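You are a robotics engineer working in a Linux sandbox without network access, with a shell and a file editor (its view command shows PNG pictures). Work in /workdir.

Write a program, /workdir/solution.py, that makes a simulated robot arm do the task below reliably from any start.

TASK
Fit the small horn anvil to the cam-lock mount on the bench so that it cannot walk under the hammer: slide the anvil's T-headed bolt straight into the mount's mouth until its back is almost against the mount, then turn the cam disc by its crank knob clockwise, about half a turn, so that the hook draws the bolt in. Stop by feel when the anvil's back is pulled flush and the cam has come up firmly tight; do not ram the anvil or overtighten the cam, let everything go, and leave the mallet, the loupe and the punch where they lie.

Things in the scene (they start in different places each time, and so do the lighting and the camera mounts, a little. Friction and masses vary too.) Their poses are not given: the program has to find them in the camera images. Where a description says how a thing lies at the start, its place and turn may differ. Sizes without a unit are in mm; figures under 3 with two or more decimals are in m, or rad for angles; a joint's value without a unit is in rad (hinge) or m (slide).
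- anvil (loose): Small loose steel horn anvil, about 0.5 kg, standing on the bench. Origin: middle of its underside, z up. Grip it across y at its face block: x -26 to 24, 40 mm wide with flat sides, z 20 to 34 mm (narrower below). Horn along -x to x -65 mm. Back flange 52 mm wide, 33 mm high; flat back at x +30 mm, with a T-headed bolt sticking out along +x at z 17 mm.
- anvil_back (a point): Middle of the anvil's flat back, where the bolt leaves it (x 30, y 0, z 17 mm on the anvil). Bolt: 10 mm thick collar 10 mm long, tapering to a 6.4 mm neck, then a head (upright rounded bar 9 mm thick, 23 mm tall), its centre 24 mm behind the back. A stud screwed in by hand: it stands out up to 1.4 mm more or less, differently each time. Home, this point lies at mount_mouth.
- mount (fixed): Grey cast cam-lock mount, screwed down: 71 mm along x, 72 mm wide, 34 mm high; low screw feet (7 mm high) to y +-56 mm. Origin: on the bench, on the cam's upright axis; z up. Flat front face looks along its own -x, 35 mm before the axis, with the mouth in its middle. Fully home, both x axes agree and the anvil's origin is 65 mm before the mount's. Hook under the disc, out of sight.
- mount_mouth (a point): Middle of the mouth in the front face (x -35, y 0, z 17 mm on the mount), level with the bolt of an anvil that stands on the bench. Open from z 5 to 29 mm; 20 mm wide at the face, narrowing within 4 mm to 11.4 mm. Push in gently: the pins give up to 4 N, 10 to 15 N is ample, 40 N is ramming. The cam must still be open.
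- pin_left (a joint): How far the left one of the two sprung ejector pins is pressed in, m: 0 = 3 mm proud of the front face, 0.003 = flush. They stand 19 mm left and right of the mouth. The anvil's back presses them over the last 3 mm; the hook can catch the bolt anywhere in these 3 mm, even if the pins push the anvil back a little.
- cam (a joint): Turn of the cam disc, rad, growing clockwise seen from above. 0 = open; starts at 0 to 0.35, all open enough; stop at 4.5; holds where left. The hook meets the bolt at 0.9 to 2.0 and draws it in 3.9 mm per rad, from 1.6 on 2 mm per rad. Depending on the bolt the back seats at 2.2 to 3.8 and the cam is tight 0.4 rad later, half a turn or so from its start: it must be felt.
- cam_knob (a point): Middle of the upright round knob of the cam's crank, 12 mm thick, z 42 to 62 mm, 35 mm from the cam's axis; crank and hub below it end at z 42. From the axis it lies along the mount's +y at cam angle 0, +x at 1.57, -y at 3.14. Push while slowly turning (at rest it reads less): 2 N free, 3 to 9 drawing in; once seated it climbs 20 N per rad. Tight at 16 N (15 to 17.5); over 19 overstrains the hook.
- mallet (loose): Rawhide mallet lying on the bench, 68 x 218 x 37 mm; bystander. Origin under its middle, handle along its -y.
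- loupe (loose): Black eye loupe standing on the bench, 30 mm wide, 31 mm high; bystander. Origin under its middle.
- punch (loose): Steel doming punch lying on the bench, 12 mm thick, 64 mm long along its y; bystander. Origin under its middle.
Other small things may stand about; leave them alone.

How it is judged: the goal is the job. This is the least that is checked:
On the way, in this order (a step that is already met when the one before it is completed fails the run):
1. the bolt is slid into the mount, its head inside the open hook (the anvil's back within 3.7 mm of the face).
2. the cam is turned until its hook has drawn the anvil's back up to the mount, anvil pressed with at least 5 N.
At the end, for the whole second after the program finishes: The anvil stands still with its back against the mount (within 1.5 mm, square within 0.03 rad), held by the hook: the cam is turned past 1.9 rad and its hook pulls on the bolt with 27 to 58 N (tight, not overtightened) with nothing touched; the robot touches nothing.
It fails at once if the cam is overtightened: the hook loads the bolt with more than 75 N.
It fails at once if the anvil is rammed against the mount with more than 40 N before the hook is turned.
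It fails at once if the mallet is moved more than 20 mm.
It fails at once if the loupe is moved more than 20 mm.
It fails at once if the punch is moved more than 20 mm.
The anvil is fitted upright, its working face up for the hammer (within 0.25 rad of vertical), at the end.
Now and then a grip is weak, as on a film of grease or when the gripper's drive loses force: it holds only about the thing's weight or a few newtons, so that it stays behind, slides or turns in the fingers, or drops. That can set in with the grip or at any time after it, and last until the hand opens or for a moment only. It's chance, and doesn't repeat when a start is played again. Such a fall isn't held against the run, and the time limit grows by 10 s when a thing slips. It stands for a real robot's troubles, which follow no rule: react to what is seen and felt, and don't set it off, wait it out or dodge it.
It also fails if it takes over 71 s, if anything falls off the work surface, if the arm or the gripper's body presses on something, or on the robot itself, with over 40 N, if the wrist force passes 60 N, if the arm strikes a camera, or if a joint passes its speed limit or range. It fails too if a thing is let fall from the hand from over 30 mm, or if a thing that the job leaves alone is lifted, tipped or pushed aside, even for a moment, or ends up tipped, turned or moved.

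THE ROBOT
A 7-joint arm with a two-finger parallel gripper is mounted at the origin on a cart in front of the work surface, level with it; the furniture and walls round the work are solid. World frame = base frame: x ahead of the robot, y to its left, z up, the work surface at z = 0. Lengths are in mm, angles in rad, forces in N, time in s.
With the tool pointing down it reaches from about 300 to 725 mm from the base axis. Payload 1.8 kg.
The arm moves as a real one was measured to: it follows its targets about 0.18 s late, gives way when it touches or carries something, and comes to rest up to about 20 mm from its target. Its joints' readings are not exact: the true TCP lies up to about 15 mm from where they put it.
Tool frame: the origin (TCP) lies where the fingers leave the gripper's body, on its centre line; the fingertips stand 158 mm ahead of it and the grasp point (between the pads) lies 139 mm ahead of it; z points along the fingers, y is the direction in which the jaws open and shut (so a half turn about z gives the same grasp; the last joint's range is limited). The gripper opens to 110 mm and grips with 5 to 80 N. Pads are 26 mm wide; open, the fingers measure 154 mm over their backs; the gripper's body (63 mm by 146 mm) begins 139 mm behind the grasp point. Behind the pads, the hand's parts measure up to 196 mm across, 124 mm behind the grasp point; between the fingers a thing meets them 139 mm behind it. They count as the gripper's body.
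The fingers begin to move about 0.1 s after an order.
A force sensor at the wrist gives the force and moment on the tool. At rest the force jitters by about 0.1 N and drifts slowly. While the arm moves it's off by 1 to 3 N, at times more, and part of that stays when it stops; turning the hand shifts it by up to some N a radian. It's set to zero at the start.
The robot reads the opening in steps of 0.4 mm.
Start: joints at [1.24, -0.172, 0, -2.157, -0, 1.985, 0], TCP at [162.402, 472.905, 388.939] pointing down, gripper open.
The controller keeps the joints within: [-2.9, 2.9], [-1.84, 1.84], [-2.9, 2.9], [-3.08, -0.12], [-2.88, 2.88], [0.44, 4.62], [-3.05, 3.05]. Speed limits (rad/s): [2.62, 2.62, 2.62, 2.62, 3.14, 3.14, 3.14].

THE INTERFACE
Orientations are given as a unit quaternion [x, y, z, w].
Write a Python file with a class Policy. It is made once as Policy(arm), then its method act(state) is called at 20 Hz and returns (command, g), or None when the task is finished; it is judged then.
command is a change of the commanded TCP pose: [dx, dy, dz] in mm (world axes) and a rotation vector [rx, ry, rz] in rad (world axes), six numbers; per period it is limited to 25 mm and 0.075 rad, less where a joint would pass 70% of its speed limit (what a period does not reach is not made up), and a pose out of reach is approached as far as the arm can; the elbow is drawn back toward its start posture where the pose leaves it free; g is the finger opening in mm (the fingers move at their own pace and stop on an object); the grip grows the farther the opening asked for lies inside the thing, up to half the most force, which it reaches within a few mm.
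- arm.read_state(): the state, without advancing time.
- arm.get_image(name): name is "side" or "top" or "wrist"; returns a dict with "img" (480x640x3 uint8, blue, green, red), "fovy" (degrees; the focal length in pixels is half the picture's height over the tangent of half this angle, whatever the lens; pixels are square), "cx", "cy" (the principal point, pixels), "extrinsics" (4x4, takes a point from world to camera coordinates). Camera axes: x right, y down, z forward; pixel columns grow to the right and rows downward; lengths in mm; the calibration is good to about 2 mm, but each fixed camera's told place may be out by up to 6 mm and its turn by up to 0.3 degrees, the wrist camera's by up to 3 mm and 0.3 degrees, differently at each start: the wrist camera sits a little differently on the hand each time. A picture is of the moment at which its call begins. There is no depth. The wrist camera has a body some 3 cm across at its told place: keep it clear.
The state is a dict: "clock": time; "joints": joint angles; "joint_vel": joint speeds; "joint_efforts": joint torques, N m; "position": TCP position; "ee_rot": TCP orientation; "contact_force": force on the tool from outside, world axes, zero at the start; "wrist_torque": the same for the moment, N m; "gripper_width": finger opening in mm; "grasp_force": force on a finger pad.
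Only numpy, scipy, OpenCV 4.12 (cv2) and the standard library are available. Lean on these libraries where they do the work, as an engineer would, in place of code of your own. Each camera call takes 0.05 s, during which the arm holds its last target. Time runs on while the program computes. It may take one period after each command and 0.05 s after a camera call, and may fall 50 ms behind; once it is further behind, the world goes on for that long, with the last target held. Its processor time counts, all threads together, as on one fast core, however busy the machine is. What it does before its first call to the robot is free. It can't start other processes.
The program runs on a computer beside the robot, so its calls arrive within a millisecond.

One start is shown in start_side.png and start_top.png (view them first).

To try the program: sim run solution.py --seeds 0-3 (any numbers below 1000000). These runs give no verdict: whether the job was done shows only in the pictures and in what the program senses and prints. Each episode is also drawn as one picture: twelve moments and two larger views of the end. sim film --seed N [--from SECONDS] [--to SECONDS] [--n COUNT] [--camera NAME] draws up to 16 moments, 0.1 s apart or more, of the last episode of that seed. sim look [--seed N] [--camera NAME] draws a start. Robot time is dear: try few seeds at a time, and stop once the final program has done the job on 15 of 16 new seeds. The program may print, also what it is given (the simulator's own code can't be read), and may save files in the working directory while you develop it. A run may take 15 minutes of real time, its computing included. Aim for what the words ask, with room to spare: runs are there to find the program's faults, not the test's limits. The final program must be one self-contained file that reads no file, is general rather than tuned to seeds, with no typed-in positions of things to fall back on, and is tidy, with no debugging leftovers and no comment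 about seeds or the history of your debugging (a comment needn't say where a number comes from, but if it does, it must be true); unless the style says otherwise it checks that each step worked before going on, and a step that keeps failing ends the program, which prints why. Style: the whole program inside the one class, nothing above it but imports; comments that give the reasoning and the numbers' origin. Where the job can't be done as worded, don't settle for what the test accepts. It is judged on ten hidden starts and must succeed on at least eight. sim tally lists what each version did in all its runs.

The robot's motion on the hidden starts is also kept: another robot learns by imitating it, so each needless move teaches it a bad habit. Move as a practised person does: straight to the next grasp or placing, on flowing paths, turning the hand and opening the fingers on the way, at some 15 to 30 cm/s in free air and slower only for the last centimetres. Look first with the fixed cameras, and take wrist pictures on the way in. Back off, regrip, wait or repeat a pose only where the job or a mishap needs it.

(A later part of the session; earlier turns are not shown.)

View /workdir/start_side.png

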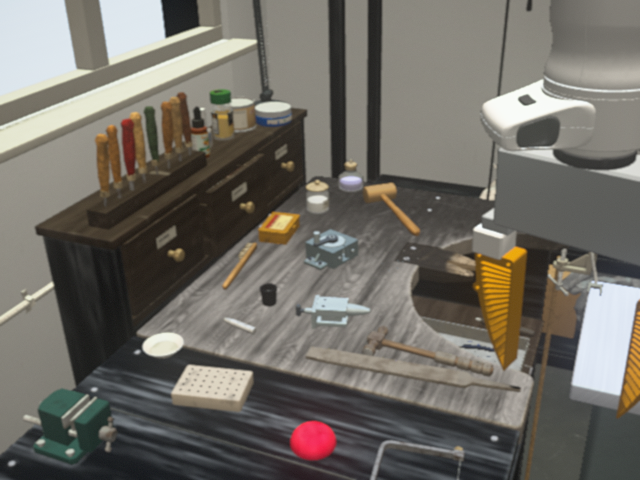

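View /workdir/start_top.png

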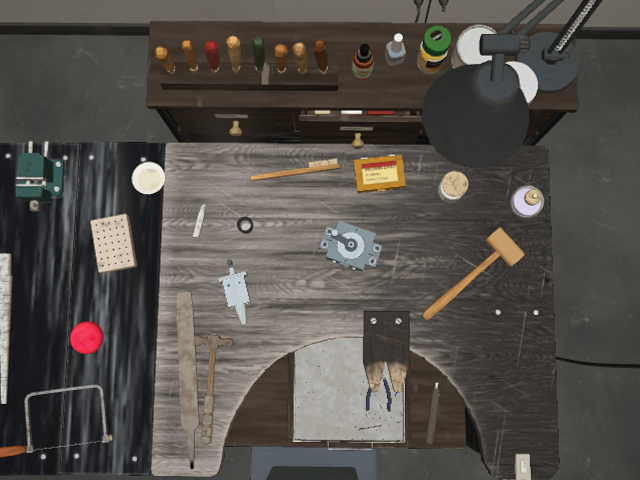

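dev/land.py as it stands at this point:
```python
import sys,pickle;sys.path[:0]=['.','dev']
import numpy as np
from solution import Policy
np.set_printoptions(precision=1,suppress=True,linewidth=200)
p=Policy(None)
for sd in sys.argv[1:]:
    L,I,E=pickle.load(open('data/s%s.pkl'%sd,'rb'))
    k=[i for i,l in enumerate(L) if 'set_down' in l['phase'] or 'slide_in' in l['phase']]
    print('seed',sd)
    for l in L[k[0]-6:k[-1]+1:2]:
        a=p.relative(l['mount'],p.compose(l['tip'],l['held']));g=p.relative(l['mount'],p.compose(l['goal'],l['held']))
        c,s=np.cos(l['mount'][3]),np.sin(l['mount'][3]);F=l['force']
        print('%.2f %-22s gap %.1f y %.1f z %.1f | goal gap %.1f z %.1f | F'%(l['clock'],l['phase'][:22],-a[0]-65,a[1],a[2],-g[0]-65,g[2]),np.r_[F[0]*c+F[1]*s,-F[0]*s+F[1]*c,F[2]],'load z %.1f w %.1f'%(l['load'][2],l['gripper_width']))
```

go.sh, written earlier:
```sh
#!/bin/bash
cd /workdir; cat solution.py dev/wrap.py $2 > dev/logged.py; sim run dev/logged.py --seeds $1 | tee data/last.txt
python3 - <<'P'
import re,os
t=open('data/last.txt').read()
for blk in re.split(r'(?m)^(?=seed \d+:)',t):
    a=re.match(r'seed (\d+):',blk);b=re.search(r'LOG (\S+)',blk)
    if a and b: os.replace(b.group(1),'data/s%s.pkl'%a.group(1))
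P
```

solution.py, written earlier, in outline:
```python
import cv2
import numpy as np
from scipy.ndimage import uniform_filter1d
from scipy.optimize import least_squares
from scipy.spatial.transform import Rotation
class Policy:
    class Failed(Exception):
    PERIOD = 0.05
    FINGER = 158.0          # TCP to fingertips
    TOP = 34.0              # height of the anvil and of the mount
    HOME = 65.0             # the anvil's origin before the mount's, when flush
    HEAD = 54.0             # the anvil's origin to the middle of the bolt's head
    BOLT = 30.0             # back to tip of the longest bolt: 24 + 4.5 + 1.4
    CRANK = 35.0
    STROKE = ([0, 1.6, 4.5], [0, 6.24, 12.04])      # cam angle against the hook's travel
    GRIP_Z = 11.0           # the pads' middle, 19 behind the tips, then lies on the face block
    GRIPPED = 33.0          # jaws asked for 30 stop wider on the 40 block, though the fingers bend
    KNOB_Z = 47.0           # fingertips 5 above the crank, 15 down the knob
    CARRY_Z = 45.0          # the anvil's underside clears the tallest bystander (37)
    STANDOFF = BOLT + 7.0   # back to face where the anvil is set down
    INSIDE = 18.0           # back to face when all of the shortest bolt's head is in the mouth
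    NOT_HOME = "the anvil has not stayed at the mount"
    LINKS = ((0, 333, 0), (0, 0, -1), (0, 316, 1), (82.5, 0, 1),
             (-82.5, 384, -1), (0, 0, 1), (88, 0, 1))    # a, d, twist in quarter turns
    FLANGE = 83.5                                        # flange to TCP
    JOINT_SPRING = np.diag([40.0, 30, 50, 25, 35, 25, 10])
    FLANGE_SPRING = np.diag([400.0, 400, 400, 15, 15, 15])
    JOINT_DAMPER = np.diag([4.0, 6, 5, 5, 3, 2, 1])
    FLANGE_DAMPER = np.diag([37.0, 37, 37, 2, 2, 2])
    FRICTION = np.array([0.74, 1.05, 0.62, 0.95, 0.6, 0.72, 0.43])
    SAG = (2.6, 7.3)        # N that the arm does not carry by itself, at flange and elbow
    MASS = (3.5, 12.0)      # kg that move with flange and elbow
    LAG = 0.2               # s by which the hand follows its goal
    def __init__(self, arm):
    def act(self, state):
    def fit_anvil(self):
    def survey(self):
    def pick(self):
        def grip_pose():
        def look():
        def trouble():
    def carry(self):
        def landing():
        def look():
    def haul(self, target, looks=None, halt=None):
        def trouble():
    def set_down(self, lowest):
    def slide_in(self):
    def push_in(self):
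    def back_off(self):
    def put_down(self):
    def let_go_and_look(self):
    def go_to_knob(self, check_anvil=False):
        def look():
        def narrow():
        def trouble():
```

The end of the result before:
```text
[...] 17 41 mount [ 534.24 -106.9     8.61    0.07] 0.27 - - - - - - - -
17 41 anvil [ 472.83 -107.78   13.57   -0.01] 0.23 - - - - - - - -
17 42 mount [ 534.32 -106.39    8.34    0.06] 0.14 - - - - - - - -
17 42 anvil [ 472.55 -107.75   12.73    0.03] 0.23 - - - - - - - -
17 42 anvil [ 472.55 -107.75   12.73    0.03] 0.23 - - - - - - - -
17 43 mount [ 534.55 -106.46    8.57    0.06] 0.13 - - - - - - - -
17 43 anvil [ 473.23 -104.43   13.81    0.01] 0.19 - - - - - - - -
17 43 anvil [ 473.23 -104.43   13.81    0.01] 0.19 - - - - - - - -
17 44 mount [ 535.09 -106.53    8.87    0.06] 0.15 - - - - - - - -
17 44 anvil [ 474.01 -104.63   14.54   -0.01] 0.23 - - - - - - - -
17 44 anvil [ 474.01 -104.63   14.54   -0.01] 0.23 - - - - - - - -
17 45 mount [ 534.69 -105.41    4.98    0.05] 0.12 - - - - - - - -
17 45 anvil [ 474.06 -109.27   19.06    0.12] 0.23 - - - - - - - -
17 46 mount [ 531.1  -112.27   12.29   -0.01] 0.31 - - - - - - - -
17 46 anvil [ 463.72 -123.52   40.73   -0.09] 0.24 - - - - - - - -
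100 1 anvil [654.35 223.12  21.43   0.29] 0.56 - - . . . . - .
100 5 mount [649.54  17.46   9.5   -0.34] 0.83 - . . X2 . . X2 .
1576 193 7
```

```bash
cd /workdir && sed 's/v=p.look();/v=p.look();v["tones"]=v["layers"];/' dev/refind.py > dev/refind_old.py; for f in refind refind_old; do python3 dev/$f.py 33 6 35full 100 102 27a 5 16 31 22 | awk '{n=0;x=0;for(i=NF-7;i<=NF;i++){if($i=="-")n++;if($i~/X/)x++}; T[$3]+=8;N[$3]+=n;X[$3]+=x} END{for(k in T) printf "%s %d/%d/%d  ",k,T[k],N[k],X[k]; print ""}' & done; wait; dev/go.sh 103,317,226,233; sim tally | tail -2; python3 dev/land.py 317 | cut -c1-130
```

```text
anvil 424/4/2  held 384/6/3  mount 552/16/4  
anvil 424/10/2  held 384/8/4  mount 552/16/4  
seed 103: ran (16.73 s, 0.53 s of it while the program computed)
  peaks (forces smoothed over 0.04 s; joint_speed as a share of its limit): {'wrist_N': 10.99, 'joint_speed': 0.44}
  printed:
    9.03 gap 1.76  yaw -0.000 cam 0.24
    9.53 gap 1.16  yaw -0.001 cam 0.26
    15.33 gap -0.19  yaw -0.002 cam 3.16
    bite 1.73 peak 11.4 LOG data/r_1799223172534.pkl t=15.3
seed 317: ran (16.44 s, 0.49 s of it while the program computed)
  peaks (forces smoothed over 0.04 s; joint_speed as a share of its limit): {'wrist_N': 11.31, 'joint_speed': 0.43}
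  printed:
    8.29 gap 1.55  yaw 0.003 cam 0.12
    8.79 gap 1.13  yaw -0.004 cam 0.14
    15.04 gap -0.26  yaw -0.002 cam 3.28
    bite 1.93 peak 11.5 LOG data/r_1799223171968.pkl t=15.0
seed 226: ran (16.37 s, 0.57 s of it while the program computed)
  peaks (forces smoothed over 0.04 s; joint_speed as a share of its limit): {'wrist_N': 10.62, 'joint_speed': 0.42}
  printed:
    8.52 gap 1.72  yaw -0.003 cam 0.26
    9.02 gap 1.42  yaw -0.006 cam 0.28
    14.97 gap -0.16  yaw -0.001 cam 3.40
    bite 1.88 peak 11.1 LOG data/r_1799223171928.pkl t=15.0
seed 233: ran (14.83 s, 0.53 s of it while the program computed)
  peaks (forces smoothed over 0.04 s; joint_speed as a share of its limit): {'wrist_N': 11.84, 'joint_speed': 0.44}
  printed:
    7.23 gap 2.07  yaw 0.003 cam 0.22
    7.73 gap 3.40  yaw 0.007 cam 0.24
    13.43 gap -0.13  yaw -0.004 cam 3.00
    bite 1.05 peak 12.0 LOG data/r_1799223169876.pkl t=13.4
seed 103 drawn, picture: /workdir/pics/film_44_103.png
seed 226 drawn, picture: /workdir/pics/film_44_226.png
seed 233 drawn, picture: /workdir/pics/film_44_233.png
seed 317 drawn, picture: /workdir/pics/film_44_317.png
4 run
version 29, dev/logged.py: 4 runs, on seeds 103,226,233,317; peak wrist force 12 N, highest fall 0 mm, largest shift of a thing to be left alone 0 mm
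The program as it stands hasn't run.
seed 317
5.29 carry/haul/travel      gap 29.4 y 27.7 z 42.1 | goal gap 30.0 z 13.4 | F [-0.8 -0.9 -2.7] load z 4.9 w 37.8
5.39 carry/haul/travel      gap 28.9 y 23.3 z 30.1 | goal gap 30.2 z 6.0 | F [ 0.  -0.6 -5.3] load z 4.9 w 37.8
5.49 carry/haul/travel      gap 30.3 y 22.5 z 15.4 | goal gap 30.3 z 2.7 | F [ 0.2 -0.  -5.9] load z 4.9 w 37.8
5.59 carry/set_down         gap 32.3 y 25.4 z 5.0 | goal gap 30.4 z 1.8 | F [-0.9  1.2 -7.5] load z 5.0 w 37.8
5.69 carry/set_down         gap 30.6 y 25.6 z 1.5 | goal gap 30.4 z 0.4 | F [-0.2  0.5 -6.7] load z 5.0 w 37.8
5.79 carry/set_down         gap 30.0 y 25.1 z 1.2 | goal gap 30.4 z -1.0 | F [-0.5  0.  -5.5] load z 5.0 w 37.8
5.89 carry/set_down         gap 30.3 y 25.6 z 0.2 | goal gap 30.4 z -2.4 | F [-0.3  0.2 -5.5] load z 5.0 w 37.8
6.04 slide_in/push_in       gap 29.9 y 24.9 z 1.0 | goal gap 28.0 z 1.0 | F [-3.1  1.7  2.5] load z 2.7 w 37.8
6.14 slide_in/push_in       gap 29.9 y 24.9 z 1.0 | goal gap 26.0 z 1.0 | F [-3.4  1.4  1.5] load z 3.5 w 37.8
6.24 slide_in/push_in       gap 29.3 y 25.2 z 1.1 | goal gap 24.0 z 1.0 | F [-1.7 -0.6 -3.8] load z 3.4 w 37.8
6.34 slide_in/push_in       gap 25.7 y 26.2 z 1.2 | goal gap 22.0 z 1.0 | F [-1.   0.4 -4.2] load z 2.9 w 37.8
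6.44 slide_in/push_in       gap 22.1 y 26.6 z 1.1 | goal gap 20.0 z 1.0 | F [-2.9 -0.1 -0.1] load z 3.0 w 37.8
6.54 slide_in/push_in       gap 21.8 y 26.5 z 1.2 | goal gap 18.0 z 1.0 | F [-2.9  0.7 -1.9] load z 2.9 w 37.8
6.64 slide_in/push_in       gap 20.0 y 26.5 z 1.2 | goal gap 16.2 z 1.0 | F [-2.5  0.4 -2.5] load z 2.7 w 37.8
6.74 slide_in/push_in       gap 17.5 y 26.5 z 1.2 | goal gap 15.2 z 1.0 | F [-2.6  0.4 -1.5] load z 2.7 w 37.8
6.84 slide_in/push_in       gap 15.9 y 26.5 z 1.2 | goal gap 14.5 z 1.0 | F [-2.5  1.  -1.9] load z 2.7 w 37.8
6.94 slide_in/push_in       gap 15.1 y 25.5 z 1.2 | goal gap 13.7 z 1.0 | F [-3.8  1.6 -1.2] load z 2.7 w 37.8
7.04 slide_in/push_in       gap 15.6 y 21.8 z 1.2 | goal gap 12.6 z 1.0 | F [-3.4  1.7 -3. ] load z 2.5 w 37.8
7.14 slide_in/push_in       gap 13.4 y 18.6 z 1.3 | goal gap 11.4 z 1.0 | F [-3.5  0.7 -1.6] load z 2.3 w 37.8
7.24 slide_in/push_in       gap 12.4 y 15.5 z 1.3 | goal gap 10.0 z 1.0 | F [-3.5  1.1 -1.2] load z 2.4 w 37.8
7.34 slide_in/push_in       gap 12.0 y 12.2 z 1.3 | goal gap 8.4 z 1.0 | F [-3.3  0.6 -1.5] load z 2.5 w 37.8
7.44 slide_in/push_in       gap 10.9 y 8.4 z 1.4 | goal gap 6.7 z 1.0 | F [-3.  -0.2 -2.4] load z 2.4 w 37.8
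7.54 slide_in/push_in       gap 9.3 y 4.7 z 1.4 | goal gap 5.2 z 1.0 | F [-3.   0.6 -2. ] load z 2.4 w 37.8
7.64 slide_in/push_in       gap 7.3 y 1.5 z 1.4 | goal gap 3.7 z 1.0 | F [-2.8 -1.  -2.9] load z 2.2 w 37.8
7.74 slide_in/push_in       gap 5.8 y -0.3 z 1.5 | goal gap 2.3 z 1.0 | F [-2.5  0.2 -2. ] load z 2.1 w 37.8
7.84 slide_in/push_in       gap 4.3 y -0.5 z 1.4 | goal gap 0.9 z 1.0 | F [-3.  -0.3 -2. ] load z 2.2 w 37.8
7.94 slide_in/push_in       gap 3.6 y -0.7 z 1.4 | goal gap -0.5 z 1.0 | F [-3.2 -0.3 -2.3] load z 2.2 w 37.8
8.04 slide_in/push_in       gap 2.4 y -0.8 z 1.4 | goal gap -1.9 z 1.0 | F [-4.4 -0.8 -1.1] load z 2.2 w 37.8
8.14 slide_in/push_in       gap 2.2 y -0.9 z 1.4 | goal gap -3.3 z 1.0 | F [-4.8 -0.5 -1.4] load z 2.4 w 37.8
8.29 slide_in/open_hand/wai gap 0.8 y 0.2 z 1.6 | goal gap 1.6 z 1.2 | F [-4.3 -0.3 -0.1] load z 2.4 w 37.8
8.39 slide_in/open_hand/wai gap 1.0 y 0.2 z 1.5 | goal gap 1.6 z 1.2 | F [-2.3  1.6  0.7] load z 2.4 w 37.8
```

```bash
cd /workdir && python3 - <<'P'
import sys,pickle;sys.path[:0]=['.','dev']
import numpy as np
from solution import Policy
np.set_printoptions(precision=2,suppress=True,linewidth=200)
p=Policy(None)
for sd in ('233','35full','102'):
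    L,I,E=pickle.load(open('data/s%s.pkl'%sd,'rb'));k=[i for i,l in enumerate(L) if 'slide_in/open' in l['phase']][0];m=L[k]['mount'];h=L[k]['held'];print(sd,h)
    for l in L[k-8:k+13]:
        a=p.relative(m,p.compose(l['tip'],h));g=p.relative(m,p.compose(l['goal'],h));c,s=np.cos(m[3]),np.sin(m[3]);F=l['force']
        print('%.2f %-22s gap %.1f y %.1f z %.1f | goal %.1f | F'%(l['clock'],l['phase'][:22],-a[0]-65,a[1],a[2],-g[0]-65),np.r_[F[0]*c+F[1]*s,-F[0]*s+F[1]*c,F[2]],'w %.1f g %.0f'%(l['gripper_width'],l['grasp_force']),'load %.1f'%(l['load'][:2]@[c,s]),'trim %.1f'%(1000*l['trim'][:2]@[c,s]))
P
```

```text
233 [ -0.09   0.13 -13.45  -0.  ]
6.78 slide_in/push_in       gap 7.0 y 0.7 z 3.1 | goal 4.0 | F [-1.51 -0.42 -3.48] w 37.8 g 40 load 1.1 trim 0.7
6.83 slide_in/push_in       gap 5.8 y 0.7 z 3.0 | goal 3.3 | F [-1.91 -0.26 -3.11] w 37.8 g 40 load 1.1 trim 0.7
6.88 slide_in/push_in       gap 4.8 y 0.6 z 3.0 | goal 2.6 | F [-1.62 -0.21 -2.43] w 37.8 g 40 load 1.1 trim 0.7
6.93 slide_in/push_in       gap 4.4 y 0.6 z 3.0 | goal 1.9 | F [-1.8  -0.17 -2.15] w 37.8 g 40 load 1.2 trim 0.7
6.98 slide_in/push_in       gap 4.0 y 0.5 z 3.1 | goal 1.2 | F [-2.17 -0.13 -2.69] w 37.8 g 40 load 1.2 trim 0.7
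7.03 slide_in/push_in       gap 3.3 y 0.5 z 3.1 | goal 0.5 | F [-1.68  0.07 -3.47] w 37.8 g 40 load 1.2 trim 0.7
7.08 slide_in/push_in       gap 2.3 y 0.5 z 3.1 | goal -0.2 | F [-1.78 -0.12 -3.2 ] w 37.8 g 40 load 1.2 trim 0.7
7.13 slide_in/push_in       gap 1.4 y 0.6 z 3.1 | goal 1.4 | F [-2.61 -0.48 -1.93] w 37.8 g 40 load 0.0 trim 0.7
7.23 slide_in/open_hand/wai gap 1.3 y 0.5 z 3.1 | goal 1.4 | F [-1.72 -0.24 -2.7 ] w 37.8 g 40 load 0.0 trim 0.7
7.28 slide_in/open_hand/wai gap 1.4 y 0.5 z 3.1 | goal 1.4 | F [-1.88 -0.42 -2.33] w 37.8 g 40 load 0.0 trim 0.7
7.33 slide_in/open_hand/wai gap 1.4 y 0.5 z 3.0 | goal 1.4 | F [-1.83 -0.32 -1.59] w 37.8 g 40 load 0.0 trim 0.7
7.38 slide_in/open_hand/wai gap 1.3 y 0.5 z 3.1 | goal 1.4 | F [-0.34 -0.24  0.01] w 45.7 g 0 load 0.0 trim 0.7
7.43 go_to_knob/travel      gap 0.9 y 0.7 z 3.5 | goal 1.4 | F [ 0.08 -0.33  0.32] w 51.0 g 0 load 0.0 trim 0.6
7.48 go_to_knob/travel      gap 0.6 y 1.0 z 4.1 | goal 1.4 | F [-0.13  0.16  0.22] w 52.9 g 0 load 0.0 trim 0.6
7.53 go_to_knob/travel      gap 0.4 y 1.4 z 4.4 | goal 1.4 | F [-0.04 -0.32  0.51] w 53.7 g 0 load 0.0 trim 0.6
7.58 go_to_knob/travel      gap 0.4 y 1.6 z 4.4 | goal 1.4 | F [-0.32  0.03 -0.04] w 54.1 g 0 load 0.0 trim 0.5
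7.63 go_to_knob/travel      gap 0.3 y 1.2 z 4.7 | goal 1.4 | F [-0.24 -0.   -0.57] w 54.1 g 0 load 0.0 trim 0.5
7.73 go_to_knob/travel      gap 0.3 y -0.5 z 9.5 | goal 1.2 | F [-0.08 -0.49 -1.72] w 54.1 g 0 load 0.0 trim 0.5
7.78 go_to_knob/travel      gap 0.6 y -0.2 z 14.9 | goal 1.0 | F [-0.91  0.1  -0.89] w 54.1 g 0 load 0.0 trim 0.5
7.83 go_to_knob/travel      gap 0.4 y 0.5 z 21.8 | goal 0.1 | F [-0.45 -0.27 -0.46] w 54.1 g 0 load 0.0 trim 0.5
7.88 go_to_knob/travel      gap 0.1 y 1.0 z 29.3 | goal -1.5 | F [ 0.37 -0.24 -0.8 ] w 54.1 g 0 load 0.0 trim 0.5
35full [  0.19   0.14 -13.43  -0.  ]
8.16 slide_in/push_in       gap 4.7 y 0.6 z -1.0 | goal 1.7 | F [-1.53  0.36 -3.3 ] w 37.8 g 40 load 0.9 trim -0.5
8.21 slide_in/push_in       gap 4.0 y 0.6 z -0.9 | goal 1.0 | F [-1.6   0.57 -3.28] w 37.8 g 40 load 0.9 trim -0.5
8.26 slide_in/push_in       gap 3.3 y 0.6 z -1.0 | goal 0.3 | F [-1.99  0.74 -2.91] w 37.8 g 40 load 1.0 trim -0.5
8.31 slide_in/push_in       gap 2.9 y 0.6 z -1.0 | goal -0.4 | F [-3.36  0.29 -1.34] w 37.8 g 40 load 1.3 trim -0.5
8.36 slide_in/push_in       gap 2.9 y 0.5 z -1.0 | goal -1.1 | F [-3.22  0.76 -1.73] w 37.8 g 40 load 1.5 trim -0.5
8.41 slide_in/push_in       gap 2.7 y 0.5 z -0.9 | goal -1.8 | F [-3.95  0.5  -1.82] w 37.8 g 40 load 1.8 trim -0.5
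8.46 slide_in/push_in       gap 2.4 y 0.5 z -0.9 | goal -2.5 | F [-4.2   0.46 -1.66] w 37.8 g 40 load 2.0 trim -0.5
8.51 slide_in/push_in       gap 2.0 y 0.5 z -0.9 | goal 2.0 | F [-4.21  0.54 -1.03] w 37.8 g 40 load 0.0 trim -0.5
8.61 slide_in/open_hand/wai gap 1.2 y 0.5 z -0.9 | goal 2.0 | F [-3.11  0.12 -0.87] w 37.8 g 40 load 0.0 trim -0.5
8.66 slide_in/open_hand/wai gap 1.5 y 0.4 z -1.1 | goal 2.0 | F [-1.57  1.85 -1.51] w 37.8 g 40 load 0.0 trim -0.5
8.71 slide_in/open_hand/wai gap 1.6 y 0.4 z -1.1 | goal 2.0 | F [-1.13  1.52 -1.28] w 37.8 g 40 load 0.0 trim -0.5
8.76 slide_in/open_hand/wai gap 1.6 y 0.3 z -1.1 | goal 2.0 | F [-0.26  0.55  0.04] w 45.7 g 0 load 0.0 trim -0.5
8.81 go_to_knob/travel      gap 1.4 y -0.1 z -0.6 | goal 2.0 | F [-0.47  0.31 -0.01] w 51.0 g 0 load 0.0 trim -0.5
8.86 go_to_knob/travel      gap 1.1 y -0.4 z -0.1 | goal 2.0 | F [-0.06 -0.   -0.11] w 52.9 g 0 load 0.0 trim -0.6
8.91 go_to_knob/travel      gap 0.8 y -0.7 z 0.4 | goal 2.0 | F [-0.52 -0.04 -0.26] w 53.7 g 0 load 0.0 trim -0.7
8.96 go_to_knob/travel      gap 0.4 y -0.8 z 1.0 | goal 2.0 | F [-0.64  0.26 -0.62] w 54.1 g 0 load 0.0 trim -0.7
9.01 go_to_knob/travel      gap 0.2 y -0.7 z 2.2 | goal 2.0 | F [-0.2  0.2 -0.7] w 54.1 g 0 load 0.0 trim -0.7
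9.11 go_to_knob/travel      gap 0.7 y 0.1 z 8.8 | goal 1.0 | F [-0.23  0.99 -1.36] w 54.1 g 0 load 0.0 trim -0.7
9.16 go_to_knob/travel      gap 1.0 y 0.5 z 14.8 | goal 0.3 | F [-0.64  0.62 -0.19] w 54.1 g 0 load 0.0 trim -0.7
9.21 go_to_knob/travel      gap 0.4 y 0.6 z 21.9 | goal -0.7 | F [-0.61 -0.03 -0.18] w 54.1 g 0 load 0.0 trim -0.8
9.26 go_to_knob/travel      gap -0.1 y 0.7 z 29.4 | goal -2.4 | F [-0.26  0.44  0.22] w 54.1 g 0 load 0.0 trim -0.8
102 [ -1.51   0.14 -10.78   0.  ]
7.38 slide_in/push_in       gap 4.5 y 0.7 z -1.4 | goal -1.3 | F [-1.79  0.64 -2.7 ] w 37.8 g 40 load 0.6 trim 0.4
7.43 slide_in/push_in       gap 4.0 y 0.6 z -1.4 | goal -2.0 | F [-1.71  0.84 -2.51] w 37.8 g 40 load 0.7 trim 0.4
7.48 slide_in/push_in       gap 3.3 y 0.7 z -1.4 | goal -2.7 | F [-1.08  0.42 -3.72] w 37.8 g 40 load 0.8 trim 0.4
7.53 slide_in/push_in       gap 2.9 y 0.7 z -1.4 | goal -3.4 | F [-3.47  0.03 -0.7 ] w 37.8 g 40 load 1.1 trim 0.4
7.58 slide_in/push_in       gap 2.9 y 0.7 z -1.4 | goal -4.1 | F [-3.    0.08 -1.45] w 37.8 g 40 load 1.3 trim 0.4
7.63 slide_in/push_in       gap 2.8 y 0.7 z -1.4 | goal -4.8 | F [-3.58  0.33 -1.04] w 37.8 g 40 load 1.6 trim 0.4
7.68 slide_in/push_in       gap 2.5 y 0.7 z -1.3 | goal -5.5 | F [-3.91  0.46 -1.91] w 37.8 g 40 load 1.8 trim 0.4
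7.73 slide_in/push_in       gap 2.0 y 0.7 z -1.3 | goal 2.0 | F [-4.38  0.55 -1.99] w 37.8 g 40 load 0.0 trim 0.4
7.83 slide_in/open_hand/wai gap 1.0 y 0.6 z -1.4 | goal 2.0 | F [-2.64  0.46 -1.75] w 37.8 g 40 load 0.0 trim 0.4
7.88 slide_in/open_hand/wai gap 1.4 y 0.6 z -1.5 | goal 2.0 | F [-0.61  0.7  -1.97] w 37.8 g 40 load 0.0 trim 0.4
7.93 slide_in/open_hand/wai gap 1.8 y 0.6 z -1.5 | goal 2.0 | F [-1.02  0.36 -1.62] w 37.8 g 40 load 0.0 trim 0.4
7.98 slide_in/open_hand/wai gap 1.9 y 0.7 z -1.4 | goal 2.0 | F [-0.24  0.47 -0.23] w 45.7 g 0 load 0.0 trim 0.4
8.03 go_to_knob/travel      gap 1.3 y 0.9 z -0.7 | goal 2.0 | F [ 0.07  0.48 -0.36] w 51.0 g 0 load 0.0 trim 0.4
8.08 go_to_knob/travel      gap 0.8 y 0.9 z 0.0 | goal 2.0 | F [-0.45  0.26 -0.53] w 52.9 g 0 load 0.0 trim 0.3
8.13 go_to_knob/travel      gap 0.4 y 0.9 z 0.8 | goal 2.0 | F [0.33 0.34 0.17] w 53.7 g 0 load 0.0 trim 0.2
8.18 go_to_knob/travel      gap 0.1 y 0.6 z 1.6 | goal 2.0 | F [ 0.32  0.24 -0.5 ] w 54.1 g 0 load 0.0 trim 0.1
8.23 go_to_knob/travel      gap -0.2 y 0.1 z 3.0 | goal 2.0 | F [ 0.07  0.27 -0.98] w 54.1 g 0 load 0.0 trim 0.1
8.33 go_to_knob/travel      gap -0.5 y -0.3 z 9.9 | goal 1.8 | F [ 0.38  0.26 -0.9 ] w 54.1 g 0 load 0.0 trim 0.1
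8.38 go_to_knob/travel      gap 0.1 y 0.1 z 15.7 | goal 1.7 | F [ 0.39  0.73 -0.44] w 54.1 g 0 load 0.0 trim 0.0
8.43 go_to_knob/travel      gap 0.6 y 0.5 z 22.4 | goal 0.8 | F [ 0.09  0.46 -0.54] w 54.1 g 0 load 0.0 trim 0.0
8.48 go_to_knob/travel      gap 1.0 y 0.6 z 29.9 | goal -1.0 | F [-0.39 -0.16 -0.24] w 54.1 g 0 load 0.0 trim 0.0
```

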